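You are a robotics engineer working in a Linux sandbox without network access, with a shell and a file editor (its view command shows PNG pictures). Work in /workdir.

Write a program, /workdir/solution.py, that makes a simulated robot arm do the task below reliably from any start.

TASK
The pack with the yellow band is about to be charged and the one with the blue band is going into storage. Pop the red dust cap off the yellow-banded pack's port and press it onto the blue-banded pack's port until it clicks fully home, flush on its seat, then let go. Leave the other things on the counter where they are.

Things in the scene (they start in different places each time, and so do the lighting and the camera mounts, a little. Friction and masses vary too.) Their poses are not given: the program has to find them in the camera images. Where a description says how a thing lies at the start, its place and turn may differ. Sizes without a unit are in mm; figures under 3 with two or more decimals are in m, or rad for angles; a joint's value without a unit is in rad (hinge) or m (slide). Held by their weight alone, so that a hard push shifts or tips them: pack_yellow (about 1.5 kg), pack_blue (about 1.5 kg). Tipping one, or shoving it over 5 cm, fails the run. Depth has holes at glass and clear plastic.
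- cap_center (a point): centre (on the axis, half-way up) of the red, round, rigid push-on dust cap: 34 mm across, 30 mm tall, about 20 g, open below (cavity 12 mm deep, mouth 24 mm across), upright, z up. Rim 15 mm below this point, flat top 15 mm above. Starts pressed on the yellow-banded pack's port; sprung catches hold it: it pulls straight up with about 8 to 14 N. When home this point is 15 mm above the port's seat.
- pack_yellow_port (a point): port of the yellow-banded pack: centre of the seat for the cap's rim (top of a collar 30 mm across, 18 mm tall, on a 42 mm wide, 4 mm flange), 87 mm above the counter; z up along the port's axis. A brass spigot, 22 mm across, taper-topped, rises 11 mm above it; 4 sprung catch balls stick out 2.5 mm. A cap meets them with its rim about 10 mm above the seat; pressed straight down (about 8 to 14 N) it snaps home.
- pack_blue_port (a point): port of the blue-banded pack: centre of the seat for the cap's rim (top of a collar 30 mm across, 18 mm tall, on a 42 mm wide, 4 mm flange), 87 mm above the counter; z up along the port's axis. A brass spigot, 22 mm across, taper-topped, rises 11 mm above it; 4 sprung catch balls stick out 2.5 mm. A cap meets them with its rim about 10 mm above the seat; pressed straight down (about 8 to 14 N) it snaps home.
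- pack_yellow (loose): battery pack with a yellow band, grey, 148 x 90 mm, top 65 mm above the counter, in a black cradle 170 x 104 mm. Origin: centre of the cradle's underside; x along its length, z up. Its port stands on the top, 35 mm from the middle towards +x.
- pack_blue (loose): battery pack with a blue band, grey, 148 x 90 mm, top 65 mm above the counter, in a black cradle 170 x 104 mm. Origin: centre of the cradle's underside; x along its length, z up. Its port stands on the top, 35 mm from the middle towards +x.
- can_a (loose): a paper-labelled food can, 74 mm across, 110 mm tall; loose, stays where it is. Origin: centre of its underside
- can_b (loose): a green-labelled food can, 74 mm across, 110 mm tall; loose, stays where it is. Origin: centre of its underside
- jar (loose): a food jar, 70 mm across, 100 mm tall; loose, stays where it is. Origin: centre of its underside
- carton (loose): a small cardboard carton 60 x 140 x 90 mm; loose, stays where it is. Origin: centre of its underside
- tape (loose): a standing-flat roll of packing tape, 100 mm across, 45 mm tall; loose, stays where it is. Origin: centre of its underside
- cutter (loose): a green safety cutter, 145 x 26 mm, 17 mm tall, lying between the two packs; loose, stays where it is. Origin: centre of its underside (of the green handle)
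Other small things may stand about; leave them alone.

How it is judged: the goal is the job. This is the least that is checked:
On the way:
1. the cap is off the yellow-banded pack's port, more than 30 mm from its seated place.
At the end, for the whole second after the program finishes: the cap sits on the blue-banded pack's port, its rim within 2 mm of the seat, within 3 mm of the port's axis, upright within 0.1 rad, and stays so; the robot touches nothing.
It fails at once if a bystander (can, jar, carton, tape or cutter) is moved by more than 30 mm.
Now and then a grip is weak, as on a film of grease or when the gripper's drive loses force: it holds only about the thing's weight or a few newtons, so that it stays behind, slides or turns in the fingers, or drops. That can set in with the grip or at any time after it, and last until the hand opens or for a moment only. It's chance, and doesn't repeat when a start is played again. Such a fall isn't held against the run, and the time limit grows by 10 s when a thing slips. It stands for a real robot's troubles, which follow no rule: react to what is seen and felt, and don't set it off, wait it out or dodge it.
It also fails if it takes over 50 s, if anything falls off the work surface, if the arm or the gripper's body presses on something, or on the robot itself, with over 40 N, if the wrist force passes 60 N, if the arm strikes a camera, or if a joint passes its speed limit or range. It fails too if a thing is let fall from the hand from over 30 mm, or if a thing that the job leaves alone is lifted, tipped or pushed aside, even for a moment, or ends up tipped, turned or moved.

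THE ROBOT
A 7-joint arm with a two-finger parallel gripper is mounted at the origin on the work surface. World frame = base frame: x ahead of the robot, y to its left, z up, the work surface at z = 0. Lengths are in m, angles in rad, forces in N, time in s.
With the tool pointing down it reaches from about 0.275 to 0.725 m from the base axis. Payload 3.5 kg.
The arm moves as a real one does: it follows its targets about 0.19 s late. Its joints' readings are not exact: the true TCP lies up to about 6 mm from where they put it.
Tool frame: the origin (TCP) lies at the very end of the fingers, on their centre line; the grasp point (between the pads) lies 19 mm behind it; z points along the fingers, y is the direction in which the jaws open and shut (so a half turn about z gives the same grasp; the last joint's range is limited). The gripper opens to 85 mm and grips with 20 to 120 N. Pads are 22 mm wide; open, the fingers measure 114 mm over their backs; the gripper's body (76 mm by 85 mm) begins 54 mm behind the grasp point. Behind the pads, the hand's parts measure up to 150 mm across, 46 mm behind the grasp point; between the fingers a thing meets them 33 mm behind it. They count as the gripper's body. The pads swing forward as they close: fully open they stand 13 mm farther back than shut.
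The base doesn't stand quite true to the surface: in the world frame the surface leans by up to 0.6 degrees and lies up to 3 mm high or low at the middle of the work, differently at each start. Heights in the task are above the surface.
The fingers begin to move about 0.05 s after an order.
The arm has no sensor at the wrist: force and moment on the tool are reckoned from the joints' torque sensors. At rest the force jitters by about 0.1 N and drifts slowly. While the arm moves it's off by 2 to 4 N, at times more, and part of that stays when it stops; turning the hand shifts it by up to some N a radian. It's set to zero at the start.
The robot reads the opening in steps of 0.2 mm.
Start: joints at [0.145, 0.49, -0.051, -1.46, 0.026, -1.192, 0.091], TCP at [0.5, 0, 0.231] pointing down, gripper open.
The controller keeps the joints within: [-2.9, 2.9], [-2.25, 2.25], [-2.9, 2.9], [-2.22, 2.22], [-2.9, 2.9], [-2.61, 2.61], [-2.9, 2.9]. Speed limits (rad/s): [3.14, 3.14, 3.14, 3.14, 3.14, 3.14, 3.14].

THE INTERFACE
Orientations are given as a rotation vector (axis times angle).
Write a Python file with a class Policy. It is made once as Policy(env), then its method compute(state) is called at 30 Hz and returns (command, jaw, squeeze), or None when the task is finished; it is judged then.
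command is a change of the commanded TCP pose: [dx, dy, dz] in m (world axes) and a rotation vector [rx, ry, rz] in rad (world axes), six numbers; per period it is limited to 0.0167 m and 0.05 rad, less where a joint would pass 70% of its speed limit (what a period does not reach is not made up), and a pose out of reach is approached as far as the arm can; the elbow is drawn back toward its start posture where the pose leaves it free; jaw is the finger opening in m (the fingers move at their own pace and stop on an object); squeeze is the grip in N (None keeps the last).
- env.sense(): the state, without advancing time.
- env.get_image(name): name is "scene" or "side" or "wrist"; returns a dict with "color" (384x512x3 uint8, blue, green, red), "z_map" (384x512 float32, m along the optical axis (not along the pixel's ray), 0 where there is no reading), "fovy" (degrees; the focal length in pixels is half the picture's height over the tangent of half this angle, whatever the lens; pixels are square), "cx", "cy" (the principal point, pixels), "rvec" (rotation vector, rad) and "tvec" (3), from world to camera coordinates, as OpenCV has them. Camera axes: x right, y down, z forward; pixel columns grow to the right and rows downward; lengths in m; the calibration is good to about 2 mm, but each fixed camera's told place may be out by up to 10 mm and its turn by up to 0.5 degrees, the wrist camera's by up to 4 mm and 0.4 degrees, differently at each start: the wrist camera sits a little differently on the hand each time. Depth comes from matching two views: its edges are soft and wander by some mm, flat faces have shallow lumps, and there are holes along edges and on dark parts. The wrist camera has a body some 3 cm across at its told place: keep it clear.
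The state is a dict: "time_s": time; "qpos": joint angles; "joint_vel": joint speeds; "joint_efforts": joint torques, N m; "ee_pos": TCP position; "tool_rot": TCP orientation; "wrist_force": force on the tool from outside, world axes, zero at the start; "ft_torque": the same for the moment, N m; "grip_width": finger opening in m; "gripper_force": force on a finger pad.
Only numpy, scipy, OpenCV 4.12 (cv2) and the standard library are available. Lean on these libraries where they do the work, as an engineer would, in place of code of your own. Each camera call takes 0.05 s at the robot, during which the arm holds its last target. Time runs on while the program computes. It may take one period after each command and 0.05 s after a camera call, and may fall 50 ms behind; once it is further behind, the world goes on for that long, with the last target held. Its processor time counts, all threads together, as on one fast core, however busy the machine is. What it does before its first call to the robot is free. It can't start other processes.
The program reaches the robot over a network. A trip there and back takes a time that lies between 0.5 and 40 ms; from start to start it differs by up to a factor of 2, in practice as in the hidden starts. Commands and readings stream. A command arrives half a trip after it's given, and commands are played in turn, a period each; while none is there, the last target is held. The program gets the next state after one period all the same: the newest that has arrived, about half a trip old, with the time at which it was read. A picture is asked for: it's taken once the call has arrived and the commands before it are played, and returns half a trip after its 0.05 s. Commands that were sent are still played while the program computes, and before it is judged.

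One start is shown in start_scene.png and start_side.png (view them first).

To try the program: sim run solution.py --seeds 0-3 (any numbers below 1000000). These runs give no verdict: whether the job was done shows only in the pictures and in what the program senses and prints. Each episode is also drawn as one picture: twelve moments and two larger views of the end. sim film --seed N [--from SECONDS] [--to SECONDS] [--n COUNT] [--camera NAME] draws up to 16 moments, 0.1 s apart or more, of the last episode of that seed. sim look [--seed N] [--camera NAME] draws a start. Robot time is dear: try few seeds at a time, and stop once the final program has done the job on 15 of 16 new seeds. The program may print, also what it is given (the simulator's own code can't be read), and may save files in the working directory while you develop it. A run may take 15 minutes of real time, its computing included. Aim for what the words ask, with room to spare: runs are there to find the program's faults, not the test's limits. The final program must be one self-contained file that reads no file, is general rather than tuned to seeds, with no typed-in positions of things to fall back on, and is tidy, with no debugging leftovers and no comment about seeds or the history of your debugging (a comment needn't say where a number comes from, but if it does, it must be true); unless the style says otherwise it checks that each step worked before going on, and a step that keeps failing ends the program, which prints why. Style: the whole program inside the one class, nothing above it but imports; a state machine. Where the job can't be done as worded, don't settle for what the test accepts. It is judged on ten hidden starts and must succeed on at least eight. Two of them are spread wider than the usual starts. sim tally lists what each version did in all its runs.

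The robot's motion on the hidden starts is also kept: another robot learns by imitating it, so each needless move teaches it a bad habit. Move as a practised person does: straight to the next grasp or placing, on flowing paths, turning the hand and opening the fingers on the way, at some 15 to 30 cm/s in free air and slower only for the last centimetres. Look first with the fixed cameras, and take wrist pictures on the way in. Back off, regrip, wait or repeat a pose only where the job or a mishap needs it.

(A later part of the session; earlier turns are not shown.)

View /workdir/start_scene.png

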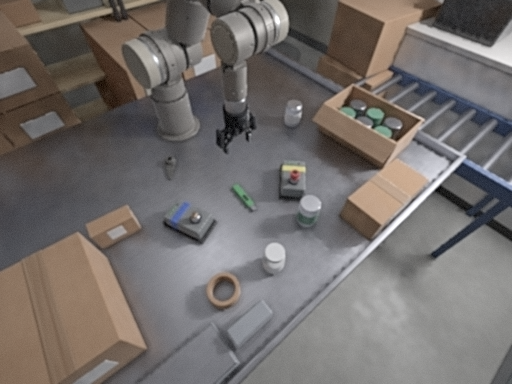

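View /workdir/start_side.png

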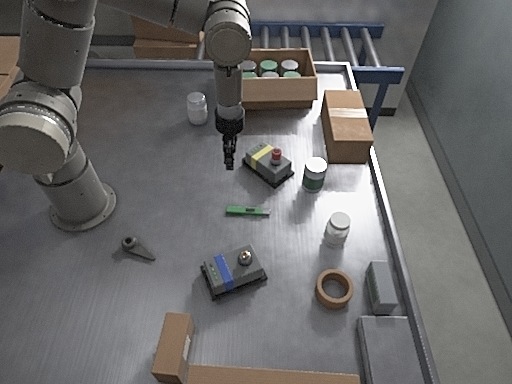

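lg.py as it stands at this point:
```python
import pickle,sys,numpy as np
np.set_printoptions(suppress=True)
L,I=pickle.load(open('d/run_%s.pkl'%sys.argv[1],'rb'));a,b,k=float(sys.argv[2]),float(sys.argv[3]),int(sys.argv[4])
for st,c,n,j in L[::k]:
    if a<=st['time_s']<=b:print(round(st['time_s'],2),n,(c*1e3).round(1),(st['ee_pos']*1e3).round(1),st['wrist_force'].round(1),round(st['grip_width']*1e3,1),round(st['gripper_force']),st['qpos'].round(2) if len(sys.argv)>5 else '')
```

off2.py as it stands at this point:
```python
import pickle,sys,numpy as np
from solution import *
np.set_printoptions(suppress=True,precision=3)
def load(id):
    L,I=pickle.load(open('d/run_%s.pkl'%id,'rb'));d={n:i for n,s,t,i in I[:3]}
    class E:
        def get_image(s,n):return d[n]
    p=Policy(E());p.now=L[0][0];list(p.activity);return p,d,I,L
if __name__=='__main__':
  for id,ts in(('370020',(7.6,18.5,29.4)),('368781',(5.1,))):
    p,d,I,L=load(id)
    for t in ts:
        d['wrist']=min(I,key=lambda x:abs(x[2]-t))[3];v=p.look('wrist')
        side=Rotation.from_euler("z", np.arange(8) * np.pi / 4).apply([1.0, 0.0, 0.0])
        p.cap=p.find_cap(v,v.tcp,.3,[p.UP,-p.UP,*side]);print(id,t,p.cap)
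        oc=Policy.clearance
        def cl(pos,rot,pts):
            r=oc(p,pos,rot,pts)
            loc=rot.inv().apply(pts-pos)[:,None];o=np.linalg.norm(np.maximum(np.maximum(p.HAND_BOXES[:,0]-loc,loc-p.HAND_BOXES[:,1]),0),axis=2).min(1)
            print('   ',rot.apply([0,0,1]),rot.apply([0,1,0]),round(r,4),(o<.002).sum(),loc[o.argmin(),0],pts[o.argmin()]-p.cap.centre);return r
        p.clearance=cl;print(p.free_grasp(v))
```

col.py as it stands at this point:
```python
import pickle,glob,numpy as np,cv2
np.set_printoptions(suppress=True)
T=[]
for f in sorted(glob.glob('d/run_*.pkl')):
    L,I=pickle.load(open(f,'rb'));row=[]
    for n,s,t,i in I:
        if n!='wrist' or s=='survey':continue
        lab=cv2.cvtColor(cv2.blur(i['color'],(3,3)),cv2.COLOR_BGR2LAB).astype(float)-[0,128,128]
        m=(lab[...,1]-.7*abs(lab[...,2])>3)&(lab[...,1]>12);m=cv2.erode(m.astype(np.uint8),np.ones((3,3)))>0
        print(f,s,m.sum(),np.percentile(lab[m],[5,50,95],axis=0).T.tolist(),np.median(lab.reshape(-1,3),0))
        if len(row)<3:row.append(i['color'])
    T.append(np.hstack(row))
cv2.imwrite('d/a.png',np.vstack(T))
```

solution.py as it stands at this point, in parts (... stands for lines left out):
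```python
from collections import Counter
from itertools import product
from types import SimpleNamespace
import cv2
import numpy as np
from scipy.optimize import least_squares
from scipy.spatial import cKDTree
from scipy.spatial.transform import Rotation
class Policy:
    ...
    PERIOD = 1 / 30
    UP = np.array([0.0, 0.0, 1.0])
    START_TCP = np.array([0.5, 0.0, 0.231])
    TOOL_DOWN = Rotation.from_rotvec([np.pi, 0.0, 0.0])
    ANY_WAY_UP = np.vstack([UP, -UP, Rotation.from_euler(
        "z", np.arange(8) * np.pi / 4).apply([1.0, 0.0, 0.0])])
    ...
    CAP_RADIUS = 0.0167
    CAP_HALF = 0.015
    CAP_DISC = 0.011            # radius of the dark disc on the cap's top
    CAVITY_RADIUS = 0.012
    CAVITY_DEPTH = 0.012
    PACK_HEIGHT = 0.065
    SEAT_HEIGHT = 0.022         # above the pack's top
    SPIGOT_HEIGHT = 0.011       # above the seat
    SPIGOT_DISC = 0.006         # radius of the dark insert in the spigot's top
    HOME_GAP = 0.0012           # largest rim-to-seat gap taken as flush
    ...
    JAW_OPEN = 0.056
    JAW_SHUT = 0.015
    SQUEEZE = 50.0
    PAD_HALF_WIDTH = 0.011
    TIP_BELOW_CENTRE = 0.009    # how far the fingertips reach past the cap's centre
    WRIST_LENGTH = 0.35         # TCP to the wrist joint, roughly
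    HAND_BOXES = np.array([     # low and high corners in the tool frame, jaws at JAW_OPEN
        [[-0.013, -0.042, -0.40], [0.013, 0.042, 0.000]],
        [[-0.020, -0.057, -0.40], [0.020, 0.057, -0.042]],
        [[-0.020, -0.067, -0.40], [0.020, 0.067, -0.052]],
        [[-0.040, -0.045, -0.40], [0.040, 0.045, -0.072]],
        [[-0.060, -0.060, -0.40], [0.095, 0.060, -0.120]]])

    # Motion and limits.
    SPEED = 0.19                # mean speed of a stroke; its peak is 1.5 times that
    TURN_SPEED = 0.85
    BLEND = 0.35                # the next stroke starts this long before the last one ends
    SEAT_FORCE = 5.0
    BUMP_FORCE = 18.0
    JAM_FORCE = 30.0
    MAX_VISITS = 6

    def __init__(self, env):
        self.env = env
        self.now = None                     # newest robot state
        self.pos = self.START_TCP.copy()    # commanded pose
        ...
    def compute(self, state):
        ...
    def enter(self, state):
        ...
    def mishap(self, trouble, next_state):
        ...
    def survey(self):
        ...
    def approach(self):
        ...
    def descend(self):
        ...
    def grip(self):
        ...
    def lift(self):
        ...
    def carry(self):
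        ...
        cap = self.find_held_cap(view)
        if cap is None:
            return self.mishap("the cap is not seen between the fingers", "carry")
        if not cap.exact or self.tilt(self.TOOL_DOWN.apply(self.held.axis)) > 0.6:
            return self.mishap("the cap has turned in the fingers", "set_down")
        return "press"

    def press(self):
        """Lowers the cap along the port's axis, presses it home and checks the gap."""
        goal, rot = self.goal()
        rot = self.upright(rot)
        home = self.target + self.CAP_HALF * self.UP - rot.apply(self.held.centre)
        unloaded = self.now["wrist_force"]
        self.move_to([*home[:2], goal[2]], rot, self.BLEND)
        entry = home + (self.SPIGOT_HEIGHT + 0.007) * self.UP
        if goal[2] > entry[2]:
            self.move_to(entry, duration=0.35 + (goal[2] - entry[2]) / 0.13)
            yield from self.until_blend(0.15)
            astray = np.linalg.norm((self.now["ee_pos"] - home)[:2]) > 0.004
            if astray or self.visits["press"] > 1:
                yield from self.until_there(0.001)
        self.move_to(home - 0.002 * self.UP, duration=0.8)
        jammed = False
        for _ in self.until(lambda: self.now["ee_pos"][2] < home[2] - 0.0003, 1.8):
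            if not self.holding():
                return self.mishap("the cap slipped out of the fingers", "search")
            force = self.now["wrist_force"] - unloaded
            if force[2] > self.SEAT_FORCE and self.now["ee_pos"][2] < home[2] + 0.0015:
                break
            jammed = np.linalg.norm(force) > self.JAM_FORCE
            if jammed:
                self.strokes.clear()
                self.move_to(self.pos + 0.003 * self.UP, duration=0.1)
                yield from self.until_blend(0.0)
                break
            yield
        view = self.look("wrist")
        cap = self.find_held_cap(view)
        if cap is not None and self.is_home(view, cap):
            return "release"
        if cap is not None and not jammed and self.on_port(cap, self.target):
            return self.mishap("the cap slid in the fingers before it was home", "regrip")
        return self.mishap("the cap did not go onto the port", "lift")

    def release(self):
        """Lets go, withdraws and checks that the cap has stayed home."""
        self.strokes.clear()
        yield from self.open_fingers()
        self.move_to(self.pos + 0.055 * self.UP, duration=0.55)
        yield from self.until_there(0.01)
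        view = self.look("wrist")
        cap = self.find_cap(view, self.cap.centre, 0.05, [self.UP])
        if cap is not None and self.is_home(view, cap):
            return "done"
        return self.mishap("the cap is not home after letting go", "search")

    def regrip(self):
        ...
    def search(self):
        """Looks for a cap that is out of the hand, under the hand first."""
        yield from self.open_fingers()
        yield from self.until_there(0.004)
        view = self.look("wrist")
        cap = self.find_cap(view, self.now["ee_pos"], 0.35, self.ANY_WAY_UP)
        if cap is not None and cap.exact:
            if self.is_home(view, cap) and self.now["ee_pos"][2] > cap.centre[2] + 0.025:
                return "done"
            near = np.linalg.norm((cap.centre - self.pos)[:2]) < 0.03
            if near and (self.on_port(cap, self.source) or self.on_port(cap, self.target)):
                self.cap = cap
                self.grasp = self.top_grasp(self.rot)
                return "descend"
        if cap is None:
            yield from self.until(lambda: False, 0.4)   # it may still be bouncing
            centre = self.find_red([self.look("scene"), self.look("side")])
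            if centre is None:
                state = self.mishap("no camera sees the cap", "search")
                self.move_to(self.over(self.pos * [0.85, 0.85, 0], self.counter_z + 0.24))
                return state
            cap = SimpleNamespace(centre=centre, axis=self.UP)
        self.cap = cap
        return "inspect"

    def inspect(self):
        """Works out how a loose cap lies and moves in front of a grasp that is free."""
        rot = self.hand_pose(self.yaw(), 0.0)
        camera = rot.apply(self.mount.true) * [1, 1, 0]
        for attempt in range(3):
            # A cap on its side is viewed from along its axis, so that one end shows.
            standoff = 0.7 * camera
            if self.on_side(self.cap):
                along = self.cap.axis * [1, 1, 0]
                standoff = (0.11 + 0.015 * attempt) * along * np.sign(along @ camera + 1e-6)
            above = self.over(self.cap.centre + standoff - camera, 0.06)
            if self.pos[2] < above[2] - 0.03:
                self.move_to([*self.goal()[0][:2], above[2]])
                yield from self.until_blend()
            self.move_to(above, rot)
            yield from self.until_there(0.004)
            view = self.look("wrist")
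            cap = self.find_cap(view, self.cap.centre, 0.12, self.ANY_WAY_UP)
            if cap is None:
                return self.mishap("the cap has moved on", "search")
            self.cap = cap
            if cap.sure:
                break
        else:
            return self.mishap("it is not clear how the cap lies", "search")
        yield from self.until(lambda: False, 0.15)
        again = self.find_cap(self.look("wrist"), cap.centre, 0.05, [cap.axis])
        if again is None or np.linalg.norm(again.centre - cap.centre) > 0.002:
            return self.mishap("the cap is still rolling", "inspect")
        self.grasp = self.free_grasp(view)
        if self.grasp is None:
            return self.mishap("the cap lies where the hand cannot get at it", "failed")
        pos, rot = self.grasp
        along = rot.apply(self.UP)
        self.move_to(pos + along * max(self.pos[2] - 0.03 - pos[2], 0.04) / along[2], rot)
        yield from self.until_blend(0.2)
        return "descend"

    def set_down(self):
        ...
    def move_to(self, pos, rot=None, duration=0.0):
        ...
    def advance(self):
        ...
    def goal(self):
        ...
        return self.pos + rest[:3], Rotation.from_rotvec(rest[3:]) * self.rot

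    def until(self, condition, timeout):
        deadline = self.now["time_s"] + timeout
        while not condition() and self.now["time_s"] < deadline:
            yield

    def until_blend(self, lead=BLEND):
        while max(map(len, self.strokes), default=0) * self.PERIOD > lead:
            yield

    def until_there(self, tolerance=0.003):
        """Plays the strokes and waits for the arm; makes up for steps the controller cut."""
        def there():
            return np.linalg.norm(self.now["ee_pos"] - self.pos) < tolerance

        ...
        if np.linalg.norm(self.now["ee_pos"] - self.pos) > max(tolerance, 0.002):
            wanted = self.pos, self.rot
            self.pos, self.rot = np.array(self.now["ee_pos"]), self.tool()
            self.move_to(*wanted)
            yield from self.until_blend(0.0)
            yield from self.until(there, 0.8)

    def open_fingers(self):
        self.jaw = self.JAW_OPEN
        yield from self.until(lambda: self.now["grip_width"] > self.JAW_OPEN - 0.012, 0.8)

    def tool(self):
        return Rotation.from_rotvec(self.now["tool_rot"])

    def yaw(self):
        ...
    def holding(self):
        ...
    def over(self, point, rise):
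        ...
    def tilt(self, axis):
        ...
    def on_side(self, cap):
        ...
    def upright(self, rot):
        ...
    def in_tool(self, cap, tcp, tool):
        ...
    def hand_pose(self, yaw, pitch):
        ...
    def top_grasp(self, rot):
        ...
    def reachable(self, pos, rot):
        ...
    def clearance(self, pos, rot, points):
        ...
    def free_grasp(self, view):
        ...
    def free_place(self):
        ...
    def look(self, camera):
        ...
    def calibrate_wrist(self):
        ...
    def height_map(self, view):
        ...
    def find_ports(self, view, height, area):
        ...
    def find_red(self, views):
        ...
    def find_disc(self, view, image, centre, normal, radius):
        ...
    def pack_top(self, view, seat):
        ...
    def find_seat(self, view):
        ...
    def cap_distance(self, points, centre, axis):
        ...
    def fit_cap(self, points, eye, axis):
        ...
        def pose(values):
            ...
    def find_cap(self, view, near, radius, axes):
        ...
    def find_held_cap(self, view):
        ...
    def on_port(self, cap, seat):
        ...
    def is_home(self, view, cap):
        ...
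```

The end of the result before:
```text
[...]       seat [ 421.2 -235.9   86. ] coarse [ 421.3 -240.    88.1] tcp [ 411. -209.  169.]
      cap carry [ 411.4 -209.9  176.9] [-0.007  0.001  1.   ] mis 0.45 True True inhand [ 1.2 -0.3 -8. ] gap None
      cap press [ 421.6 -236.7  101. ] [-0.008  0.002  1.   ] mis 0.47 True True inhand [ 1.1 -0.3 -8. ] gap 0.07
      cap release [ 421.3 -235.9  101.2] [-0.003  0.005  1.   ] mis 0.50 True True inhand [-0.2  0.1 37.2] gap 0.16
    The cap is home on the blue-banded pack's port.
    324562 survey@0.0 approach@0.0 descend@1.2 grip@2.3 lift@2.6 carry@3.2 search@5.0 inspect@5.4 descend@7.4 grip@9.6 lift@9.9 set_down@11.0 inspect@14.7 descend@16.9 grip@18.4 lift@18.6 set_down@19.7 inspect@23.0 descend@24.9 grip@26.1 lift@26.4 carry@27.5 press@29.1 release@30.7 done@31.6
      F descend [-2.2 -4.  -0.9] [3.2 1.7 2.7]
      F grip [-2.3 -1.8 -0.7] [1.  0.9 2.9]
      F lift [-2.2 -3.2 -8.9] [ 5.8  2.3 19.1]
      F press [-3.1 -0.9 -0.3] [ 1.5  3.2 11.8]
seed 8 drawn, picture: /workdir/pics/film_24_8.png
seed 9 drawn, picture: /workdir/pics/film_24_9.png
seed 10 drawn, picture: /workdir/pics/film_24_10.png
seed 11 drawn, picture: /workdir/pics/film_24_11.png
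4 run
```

```bash
cd /workdir; python3 lg.py 394387 9.5 11.7 2 q; echo; python3 lg.py 378067 30.6 33 2; python3 - <<'E'
import pickle,cv2,numpy as np
t=[]
for id,st in(('324562','approach'),('394387','carry'),('378067','press')):
    L,I=pickle.load(open('d/run_%s.pkl'%id,'rb'));t.append([i for n,s,_,i in I if s==st][-1]['color'])
cv2.imwrite('d/a.png',np.hstack(t))
E
```

View /workdir/d/a.png

```text
9.53 carry [ 574.5 -132.9  171.3] [569.3 -84.7 165.8] [-0.3  2.1 -1.2] 32.4 50 [-0.03  0.72 -0.03 -1.27  0.02 -1.15  0.85]
9.59 carry [ 576.7 -151.1  171.3] [570.7 -96.4 169.2] [-0.3  2.  -1.4] 32.4 50 [-0.06  0.72 -0.03 -1.26  0.02 -1.17  0.83]
9.66 carry [ 578.9 -169.1  171.3] [ 572.7 -110.7  171.9] [-0.1  2.4  0.3] 32.4 50 [-0.08  0.72 -0.02 -1.24  0.01 -1.18  0.81]
9.79 press [ 581.7 -187.6  170.2] [ 576.3 -143.4  172.8] [-0.   0.3  0.1] 33.7 8 [-0.15  0.74 -0.   -1.2   0.   -1.2   0.77]
9.86 press [ 585.1 -206.4  167.2] [ 577.1 -157.6  172.6] [-1.5  0.4  0.2] 33.9 2 [-0.17  0.75  0.   -1.18 -0.   -1.21  0.75]
9.93 press [ 588.6 -223.3  162.7] [ 579.1 -168.2  172.7] [-1.1  2.7  0.4] 32.2 51 [-0.2   0.76  0.01 -1.16 -0.01 -1.22  0.73]
9.99 press [ 591.4 -235.9  157. ] [ 581.7 -182.3  171.8] [-0.6  1.8  0.5] 32.2 50 [-0.22  0.77  0.02 -1.13 -0.02 -1.23  0.72]
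10.06 press [ 593.  -241.8  150.5] [ 584.6 -199.2  169.7] [-0.7  1.8  0.9] 32.2 50 [-0.25  0.79  0.04 -1.1  -0.03 -1.25  0.7 ]
10.12 press [ 593.2 -242.3  143.5] [ 587.4 -215.2  165.7] [-0.3  0.5 -0. ] 32.2 50 [-0.28  0.81  0.05 -1.07 -0.04 -1.26  0.68]
10.19 press [ 593.2 -242.3  136.4] [ 589.4 -228.1  160.3] [ 0.2 -0.3 -0.1] 32.2 50 [-0.31  0.83  0.06 -1.05 -0.05 -1.26  0.67]
10.26 press [ 593.2 -242.3  129.6] [ 589.9 -235.9  153.8] [ 0.5 -0.2 -0.2] 32.2 50 [-0.32  0.84  0.06 -1.04 -0.05 -1.26  0.66]
10.32 press [ 593.2 -242.3  123.5] [ 590.9 -238.9  146.8] [-0.1  1.1 -0.1] 32.2 50 [-0.33  0.85  0.07 -1.04 -0.05 -1.25  0.66]
10.39 press [ 593.2 -242.3  118.3] [ 593.  -240.   140.6] [0.1 2.  0.4] 32.2 50 [-0.33  0.86  0.07 -1.04 -0.06 -1.24  0.65]
10.46 press [ 593.2 -242.3  114.4] [ 593.9 -240.5  134.6] [ 0.3  1.4 -0.5] 32.2 50 [-0.33  0.87  0.07 -1.05 -0.06 -1.22  0.65]
10.53 press [ 593.2 -242.3  111.6] [ 593.6 -240.7  128.1] [ 0.1  1.2 -0.6] 32.2 50 [-0.33  0.88  0.07 -1.05 -0.06 -1.21  0.65]
10.59 press [ 593.2 -242.3  109.9] [ 593.3 -240.9  122.4] [ 0.   1.3 -1. ] 32.2 50 [-0.33  0.88  0.07 -1.06 -0.06 -1.2   0.65]
10.66 press [ 593.2 -242.3  108. ] [ 593.2 -241.1  118. ] [-0.1  0.6 -0.2] 32.2 50 [-0.33  0.89  0.07 -1.07 -0.06 -1.19  0.65]
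10.72 press [ 593.2 -242.3  105.8] [ 593.2 -241.4  114.7] [ 0.4  0.8 -0.1] 32.2 50 [-0.33  0.89  0.07 -1.07 -0.06 -1.18  0.65]
10.79 press [ 593.2 -242.3  103.4] [ 593.4 -241.7  112.3] [0.5 0.7 1.4] 32.2 50 [-0.33  0.89  0.08 -1.07 -0.06 -1.18  0.65]
10.86 press [ 593.2 -242.3  100.9] [ 593.5 -242.   110.1] [0.2 0.3 1.1] 32.2 50 [-0.34  0.89  0.08 -1.08 -0.06 -1.17  0.65]
10.93 press [ 593.2 -242.3   98.5] [ 593.3 -242.4  108. ] [-2.3 -0.   6.5] 32.2 51 [-0.34  0.9   0.08 -1.08 -0.07 -1.17  0.65]
10.99 press [ 593.2 -242.3   96.3] [ 593.1 -243.   106.2] [-3.4  1.7 10.6] 32.2 51 [-0.34  0.9   0.08 -1.08 -0.07 -1.16  0.65]
11.06 press [ 593.2 -242.3   94.4] [ 592.9 -242.7  103.4] [-3.2  0.3 -0.2] 32.2 50 [-0.34  0.9   0.08 -1.08 -0.07 -1.16  0.65]
11.12 press [ 593.2 -242.3   93. ] [ 593.2 -242.3  100.1] [-0.5  1.1  0.5] 32.2 50 [-0.34  0.9   0.08 -1.09 -0.07 -1.15  0.66]
11.19 press [ 593.2 -242.3   92.3] [ 593.6 -242.5   99.1] [-2.3  2.7 13.5] 32.2 52 [-0.34  0.91  0.08 -1.09 -0.07 -1.15  0.66]
11.26 press [ 593.2 -242.3   92.2] [ 593.8 -242.8   98.9] [-6.9  6.8 29. ] 32.2 53 [-0.34  0.91  0.08 -1.09 -0.07 -1.15  0.66]
11.32 press [ 593.2 -242.3   94.4] [ 594.  -243.    98.8] [-9.   8.1 36.9] 32.2 54 [-0.34  0.91  0.08 -1.09 -0.07 -1.14  0.66]
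11.39 release [ 593.2 -242.3   95.2] [ 594.3 -243.3   98.8] [-9.2  9.  40.7] 32.2 54 [-0.34  0.9   0.08 -1.09 -0.07 -1.14  0.66]
11.53 release [ 593.2 -242.3   95.2] [ 594.4 -243.4   98.7] [-11.    9.8  44.8] 32.4 55 [-0.34  0.9   0.08 -1.09 -0.08 -1.14  0.66]
11.59 release [ 593.2 -242.3   95.2] [ 593.9 -242.6   94.9] [ 1.5 -0.1 -1.1] 40.6 0 [-0.34  0.91  0.09 -1.09 -0.08 -1.14  0.66]
11.66 release [ 593.2 -242.3   97.3] [ 593.  -241.6   93.8] [0.3 1.4 0.1] 50.6 0 [-0.34  0.91  0.09 -1.1  -0.08 -1.14  0.66]

30.62 carry [664.6 165.4 167. ] [652.  126.4 166.7] [-2.1 -3.3 -1.1] 32.2 50 
30.68 carry [665.9 172.5 167. ] [656.1 137.3 166.8] [-3.2 -1.8 -0.5] 32.2 50 
30.75 carry [666.  174.6 167. ] [659.5 149.5 166.7] [-3.  -2.1 -0.7] 32.2 50 
30.88 press [666.7 171.1 165.9] [663.3 168.2 165.7] [-2.3 -0.6 -0.6] 32.2 50 
30.95 press [668.4 162.4 162.9] [664.1 172.1 165.7] [-2.4 -0.7 -1.2] 32.2 50 
31.02 press [670.5 151.6 158.3] [665.  172.5 166. ] [-2.6 -0.3 -1.2] 32.2 50 
31.08 press [672.4 141.5 152.6] [665.8 170.2 165.8] [-3.7 -0.8 -0.8] 32.2 50 
31.15 press [673.7 135.  146.2] [668.3 165.  164.5] [-3.5 -0.2 -0.1] 32.2 50 
31.22 press [673.9 134.1 139.5] [670.9 155.9 160.9] [-3.1  0.5 -0.7] 32.2 50 
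31.28 press [673.9 134.1 132.9] [672.4 145.5 155.4] [-2.9 -1.2 -1. ] 32.2 50 
31.35 press [673.9 134.1 126.8] [673.3 138.2 149.1] [-3.9 -2.4 -0.7] 32.2 50 
31.42 press [673.9 134.1 121.6] [673.7 135.3 142.5] [-4.4 -2.2  0.2] 32.2 50 
31.48 press [673.9 134.1 117.7] [673.6 135.2 136.1] [-3.9 -1.2  0.9] 32.2 50 
31.55 press [673.9 134.1 114.8] [673.4 135.4 130. ] [-4.2 -1.9 -0.5] 32.2 50 
31.62 press [673.9 134.1 113.1] [673.4 135.1 124.8] [-3.1 -1.8 -1. ] 32.2 50 
31.68 press [673.9 134.1 111.3] [673.4 134.7 120.6] [-3.3 -1.5 -1.3] 32.2 50 
31.75 press [673.9 134.1 109.1] [673.5 134.7 117.5] [-3.5 -1.6 -1.2] 32.2 50 
31.82 press [673.9 134.1 106.6] [673.7 134.8 115.2] [-3.6 -1.8 -1.4] 32.2 50 
31.88 press [673.9 134.1 104.1] [673.9 134.7 113.1] [-3.4 -1.9 -1.2] 33.5 12 
31.95 press [673.9 134.1 101.7] [674.  134.5 110.9] [-3.1 -1.5 -1.6] 33.9 3 
32.02 press [673.9 134.1  99.5] [674.1 134.2 108.5] [-3.5 -1.1  4.8] 32.2 51 
32.08 press [673.9 134.1  97.6] [674.3 134.2 107. ] [-4.8 -1.5  5.1] 32.2 51 
32.15 press [673.9 134.1  96.2] [674.1 134.1 104. ] [-1.7 -1.9 -4.5] 32.2 50 
32.22 press [673.9 134.1  95.5] [673.8 134.  100.9] [-2.9 -1.5 -2.3] 32.2 50 
32.28 press [673.9 134.1  95.4] [674.3 134.  100.4] [-3.9 -0.8  6.2] 32.2 51 
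32.35 press [673.9 134.1  95.4] [674.9 133.9 100.3] [-5.9 -1.2 15.5] 32.2 52 
32.42 press [673.9 134.1  95.4] [675.1 133.9 100.2] [-8.4 -0.8 22.4] 32.2 53 
32.48 press [673.9 134.1  95.4] [675.1 133.9 100.2] [-9.4 -1.1 25.3] 32.2 53 
32.55 press [673.9 134.1  95.4] [675.1 133.9 100.2] [-10.2  -0.9  27.1] 32.2 53 
32.62 press [673.9 134.1  95.4] [675.1 133.9 100.2] [-10.5  -1.1  28. ] 32.2 53 
32.68 press [673.9 134.1  97.6] [675.1 133.9 100.2] [-10.7  -1.   28.7] 32.2 53 
32.75 release [673.9 134.1  98.4] [675.1 133.9 100.2] [-10.6  -1.1  29. ] 32.2 53 
32.88 release [673.9 134.1  98.4] [675.1 133.8 100.2] [-9.5  0.2 28.4] 32.2 53 
32.95 release [673.9 134.1  98.4] [673.8 133.8  97.2] [-2.5 -1.6 -2.7] 40.6 0
```

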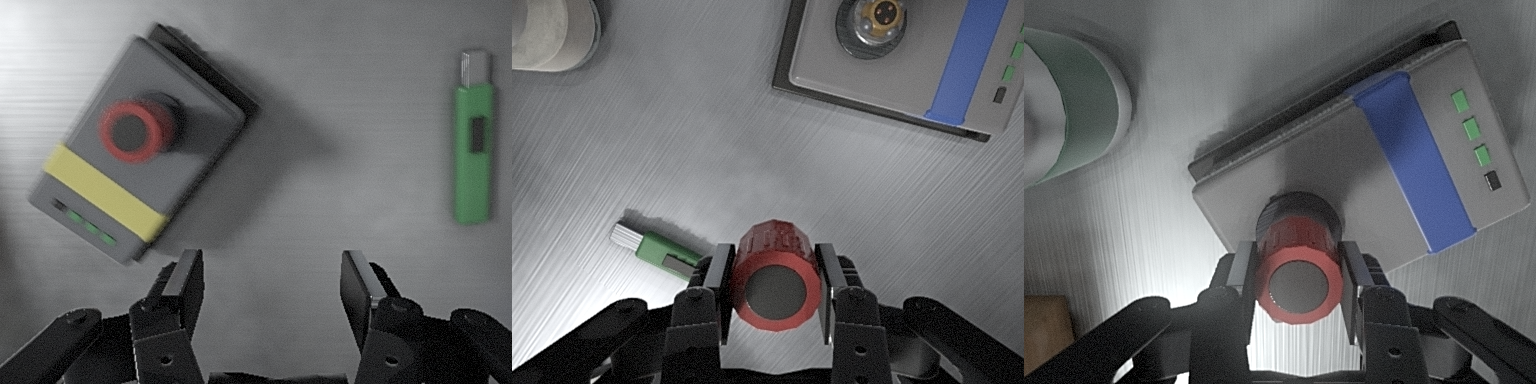

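```bash
cd /workdir; python3 - <<'E'
s=open('solution.py').read()
def rep(a,b):
    global s
    assert s.count(a)==1,a
    s=s.replace(a,b)
a=s.index('    def press(self):');b=s.index('    def release(self):')
s=s[:a]+'''    def press(self):
        """Lowers the cap along the port's axis, presses it home and checks the gap."""
        rot = self.upright(self.goal()[1])
        home = self.target + self.CAP_HALF * self.UP - rot.apply(self.held.centre)
        unloaded = self.now["wrist_force"]
        slack = blocked = False
        for _ in self.press_strokes(home, rot):
            if not self.holding():
                return self.mishap("the cap slipped out of the fingers", "search")
            force = self.now["wrist_force"] - unloaded
            height = self.now["ee_pos"][2] - home[2]
            if height < -0.0003 or (height < 0.0015 and force[2] > self.SEAT_FORCE):
                break
            blocked = np.linalg.norm(force) > self.JAM_FORCE
            if blocked:
                self.strokes.clear()
                self.move_to([*self.pos[:2], self.now["ee_pos"][2]], duration=self.PERIOD)
                yield from self.until_blend(0.0)
                break
            if self.now["gripper_force"] < 0.5 * self.SQUEEZE:
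                slack = True
            elif slack and height > self.SPIGOT_HEIGHT + 0.004:
                self.find_held_cap(self.look("wrist"))
                return self.mishap("the grip went slack, so the cap is aimed anew", "press")
            yield
        view = self.look("wrist")
        cap = self.find_held_cap(view)
        if cap is not None and self.is_home(view, cap):
            return "release"
        if cap is not None and not blocked and self.on_port(cap, self.target):
            return self.mishap("the cap slid in the fingers before it was home", "regrip")
        return self.mishap("the cap did not go onto the port", "lift")

'''+s[b:]
rep('''    def open_fingers(self):
''','''    def press_strokes(self, home, rot):
        """Down to just above the spigot, then slowly on to a little below `home`."""
        height = self.goal()[0][2]
        self.move_to([*home[:2], height], rot, self.BLEND)
        entry = home + (self.SPIGOT_HEIGHT + 0.007) * self.UP
        if height > entry[2]:
            self.move_to(entry, duration=0.35 + (height - entry[2]) / 0.13)
            yield from self.until_blend(0.15)
            astray = np.linalg.norm((self.now["ee_pos"] - home)[:2]) > 0.004
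            if astray or self.visits["press"] > 1:
                yield from self.until_there(0.001)
        self.move_to(home - 0.002 * self.UP, duration=0.85)
        yield from self.pause(1.8)

    def open_fingers(self):
''')
rep('''    def until_blend(self''','''    def pause(self, seconds):
        yield from self.until(lambda: False, seconds)

    def until_blend(self''')
rep("self.until(lambda: False, 0.4)   #","self.pause(0.4)  #")
rep("self.until(lambda: False, 0.15)","self.pause(0.15)")
rep("JAM_FORCE = 30.0","JAM_FORCE = 22.0")
rep('''            return np.linalg.norm(self.now["ee_pos"] - self.pos) < tolerance
''','''            return (np.linalg.norm(self.now["ee_pos"] - self.pos) < tolerance
                    and (self.tool() * self.rot.inv()).magnitude() < 0.02)
''')
open('solution.py','w').write(s)
E
cat > off6.py <<'E'
from off2 import *
import glob
for f in sorted(glob.glob('d/run_*.pkl')):
    p,d,I,L=load(f[6:-4])
    n,s,t,i=[x for x in I if x[1]=='approach'][0];d['wrist']=i;v=p.look('wrist')
    F=[];of=Policy.fit_cap
    def fc(*a):r=of(p,*a);F.append(r.centre.copy());return r
    p.fit_cap=fc;c=p.find_cap(v,p.cap.centre,.05,[p.UP])
    top=c.centre[2]+.015;q=v.points[v.valid&(abs(v.points[...,2]-top)<.002)];q=q[np.linalg.norm(q[:,:2]-c.centre[:2],axis=1)<.03]
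    k=min(range(len(L)),key=lambda k:abs(L[k][0]['time_s']-t));vel=(L[k][0]['ee_pos']-L[k-2][0]['ee_pos'])*15
    print(f,'colour-fit',(c.centre-F[0])*1e3,'colour-depthtop',(c.centre-q.mean(0))[:2]*1e3,round(c.misfit*1e3,2),vel)
E
python3 off6.py; cat solution.py dbg_tail.py > dbg.py; sim run dbg.py --seeds 11-14
```

```text
d/run_322386.pkl colour-fit [0.362 1.322 0.052] colour-depthtop [-0.194  2.052] 0.54 [ 0.2    0.155 -0.095]
d/run_324562.pkl colour-fit [0.808 1.714 0.024] colour-depthtop [0.36  3.077] 1.68 [ 0.133  0.219 -0.084]
d/run_346225.pkl colour-fit [-0.613  1.007  0.005] colour-depthtop [-0.616  2.185] 0.59 [ 0.143  0.162 -0.113]
d/run_346787.pkl colour-fit [-0.002  1.045 -0.054] colour-depthtop [-0.525 -0.133] 0.49 [ 0.121 -0.221 -0.095]
d/run_347529.pkl colour-fit [-0.257  0.577  0.052] colour-depthtop [-0.592  1.675] 0.55 [ 0.135  0.181 -0.104]
d/run_352087.pkl colour-fit [-0.465  0.627 -0.021] colour-depthtop [-0.732  1.84 ] 0.54 [ 0.144  0.141 -0.101]
d/run_361539.pkl colour-fit [ 0.098  1.283 -0.029] colour-depthtop [-1.137  0.146] 0.52 [-0.047 -0.261 -0.079]
d/run_368781.pkl colour-fit [-0.408  1.282  0.011] colour-depthtop [-0.849  0.309] 0.56 [ 0.116 -0.15  -0.114]
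d/run_370020.pkl colour-fit [-1.128  0.193 -0.013] colour-depthtop [-1.529  1.312] 0.53 [ 0.129  0.208 -0.064]
d/run_375329.pkl colour-fit [0.076 0.63  0.059] colour-depthtop [-0.596 -0.39 ] 0.54 [ 0.075 -0.242 -0.085]
d/run_378067.pkl colour-fit [0.991 0.179 0.078] colour-depthtop [ 0.262 -0.972] 0.65 [ 0.147 -0.206 -0.077]
d/run_394387.pkl colour-fit [-0.696  0.631  0.089] colour-depthtop [-1.277  1.738] 0.53 [ 0.058  0.198 -0.108]
seed 11: ran (9.49 s)
  peaks (forces smoothed over 0.04 s; joint_speed as a share of its limit): {'wrist_N': 17.92, 'joint_speed': 0.19}
  printed:
      disc 0.011 5.9 [ 0.6  1.8 -0. ]
      cap approach [630.4 211.4 101.3] [-0.008  0.011  1.   ] mis 1.68 True True inhand [ 47.1 -76.5  79.1] gap 0.1
      disc 0.006 31.8 [-1.5 -2.1  0. ]
      seat [ 421.4 -237.7   86.3] coarse [ 421.3 -240.    88.1] tcp [ 430. -195.  171.]
      cap carry [ 428.9 -194.7  178.6] [-0.014  0.001  1.   ] mis 0.40 True True inhand [-1.  -0.1 -8.1] gap None
      cap press [ 421.4 -237.2  101. ] [-0.009 -0.001  1.   ] mis 0.41 True True inhand [-1.1 -0.2 -8.1] gap 0.04
      disc 0.011 9.6 [-0.3  0.7 -0. ]
      cap release [ 421.  -236.6  101.2] [-0.008  0.018  1.   ] mis 0.54 True True inhand [-2.1 -1.6 37.6] gap 0.21
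    The cap is home on the blue-banded pack's port.
    324562 survey@0.0 approach@0.0 descend@1.2 grip@2.3 lift@2.6 carry@3.2 press@5.5 release@7.2 done@8.1
      F descend [-1.1 -2.  -0.8] [1.3 0.7 2.3]
      F grip [ 0.7 -0.8  1.6] [ 1.  -0.5  2.9]
      F lift [-1.2 -3.2 -8.9] [ 5.8 -0.1  8. ]
      F press [-1.2 -1.9 -2.5] [ 1.5  5.6 12. ]
seed 12: ran (8.31 s)
  peaks (forces smoothed over 0.04 s; joint_speed as a share of its limit): {'wrist_N': 8.81, 'joint_speed': 0.18}
  printed:
      disc 0.011 9.6 [ 0.   1.2 -0. ]
      cap approach [ 628.5 -114.8  110.1] [-0.014  0.007  1.   ] mis 0.55 True True inhand [68.7 60.8 83.7] gap 0.14
      disc 0.006 81.8 [-1.  1.  0.]
      seat [572.4 269.7  93.1] coarse [568.3 269.7  80.9] tcp [565. 209. 163.]
      cap carry [564.5 209.4 170.7] [-0.009 -0.005  1.   ] mis 0.46 True True inhand [-0.3 -0.6 -7.9] gap None
      cap press [572.5 269.7 108.1] [-0.007  0.001  1.   ] mis 0.41 True True inhand [-0.3 -0.5 -7.9] gap 0.09
      cap release [573.2 269.7 108.2] [-0.01  -0.004  1.   ] mis 0.49 True True inhand [-0.3  0.1 38. ] gap 0.19
    The cap is home on the blue-banded pack's port.
    336011 survey@0.0 approach@0.0 descend@0.8 grip@1.9 lift@2.1 carry@2.8 press@4.5 release@6.1 done@6.9
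      F descend [-3.  -0.8 -2. ] [-0.3  1.2  0.7]
      F grip [-2.  -2.2 -0.1] [-1.7 -0.  15.1]
      F lift [ -3.8  -1.8 -10. ] [ 0.9  1.3 12.5]
      F press [-4.  -0.8 -1.8] [0.2 2.  8.2]
seed 13: ran (12.11 s)
  peaks (forces smoothed over 0.04 s; joint_speed as a share of its limit): {'wrist_N': 8.18, 'joint_speed': 0.23}
  printed:
      disc 0.011 6.5 [-0.9  0.4  0. ]
      cap approach [ 445.7 -115.3  107.1] [0.002 0.005 1.   ] mis 0.60 True False inhand [-36.6  80.1 100.5] gap 0.19
    0.7 s, approach: the cap is not where the fixed cameras saw it
      cap search [ 445.3 -114.8  119.3] [ 0.023  0.001 -1.   ] mis 6.77 False False inhand [-18.9  45.5  67.5] gap 12.34
      cap inspect [ 445.4 -114.9  107.2] [-0.006 -0.006  1.   ] mis 0.55 True True inhand [19.2  1.1 72.7] gap 0.19
      cap inspect [ 445.4 -115.1  107.1] [-0.005  0.005  1.   ] mis 0.48 True True inhand [20.3 -0.1 72.4] gap 0.1
    3.9 s, lift: the cap slipped out of the fingers
      cap search [ 445.2 -114.3  107.1] [-0.002 -0.006  1.   ] mis 0.46 True True inhand [-0.3 -0.3 41.7] gap 0.17
      disc 0.006 91.1 [-0.3  1.   0. ]
      seat [667.4 215.7  92.9] coarse [662.2 215.6  86.6] tcp [614. 164. 165.]
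      cap carry [613.9 164.  173.2] [-0.003  0.005  1.   ] mis 0.47 True True inhand [-0.5 -0.3 -7.7] gap None
      cap press [667.  216.2 108.1] [-0.     0.005  1.   ] mis 0.49 True True inhand [-0.6 -0.2 -7.7] gap 0.22
      disc 0.011 9.4 [0.1 0.9 0. ]
      cap release [667.7 216.6 108. ] [-0.007 -0.004  1.   ] mis 0.51 True True inhand [-1.2 -0.8 38.2] gap 0.19
    The cap is home on the blue-banded pack's port.
    339242 survey@0.0 approach@0.0 search@0.7 inspect@1.0 descend@2.1 grip@3.0 lift@3.3 search@3.9 descend@4.2 grip@5.1 lift@5.4 carry@6.0 press@7.7 release@9.9 done@10.7
      F descend [-0.1 -0.4  0.1] [2.3 1.5 2.5]
      F grip [0.7 0.7 0.8] [ 2.   2.9 20.3]
      F lift [ 0.  -1.6 -8.5] [ 4.4  2.  10.7]
      F press [-0.8 -1.  -0.1] [3.1 2.7 9. ]
seed 14: ran (7.4 s)
  peaks (forces smoothed over 0.04 s; joint_speed as a share of its limit): {'wrist_N': 9.8, 'joint_speed': 0.17}
  printed:
      disc 0.011 7.8 [ 1.2  0.9 -0. ]
      cap approach [505.  -81.  105.1] [-0.007  0.011  1.   ] mis 0.60 True True inhand [-1.000e-01  7.480e+01  1.213e+02] gap 0.07
      disc 0.006 91.1 [-0.9  1.3  0. ]
      seat [556.7 216.1  90.2] coarse [551.4 216.1  84.8] tcp [529. 143. 166.]
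      cap carry [527.3 143.3 174. ] [-0.012 -0.005  1.   ] mis 0.44 True True inhand [-1.5 -0.5 -8.1] gap None
      cap press [556.9 216.5 105.1] [-0.008 -0.007  1.   ] mis 0.43 True True inhand [-1.3 -0.6 -8.1] gap 0.17
      cap release [557.  216.6 105.1] [-0.005 -0.004  1.   ] mis 0.48 True True inhand [-2.  -0.5 38. ] gap 0.16
    The cap is home on the blue-banded pack's port.
    372839 survey@0.0 approach@0.0 descend@0.5 grip@1.5 lift@1.7 carry@2.3 press@3.6 release@5.2 done@6.0
      F descend [-0.8 -1.1 -2.4] [1.7 2.5 1.3]
      F grip [-0.5  0.6  0.1] [-0.1  0.9  0.5]
      F lift [-3.3 -1.4 -9.9] [2.9 2.2 9.2]
      F press [-2.5 -0.8 -2.8] [0.9 1.7 9.9]
seed 11 drawn, picture: /workdir/pics/film_28_11.png
seed 12 drawn, picture: /workdir/pics/film_28_12.png
seed 13 drawn, picture: /workdir/pics/film_28_13.png
seed 14 drawn, picture: /workdir/pics/film_28_14.png
4 run
```

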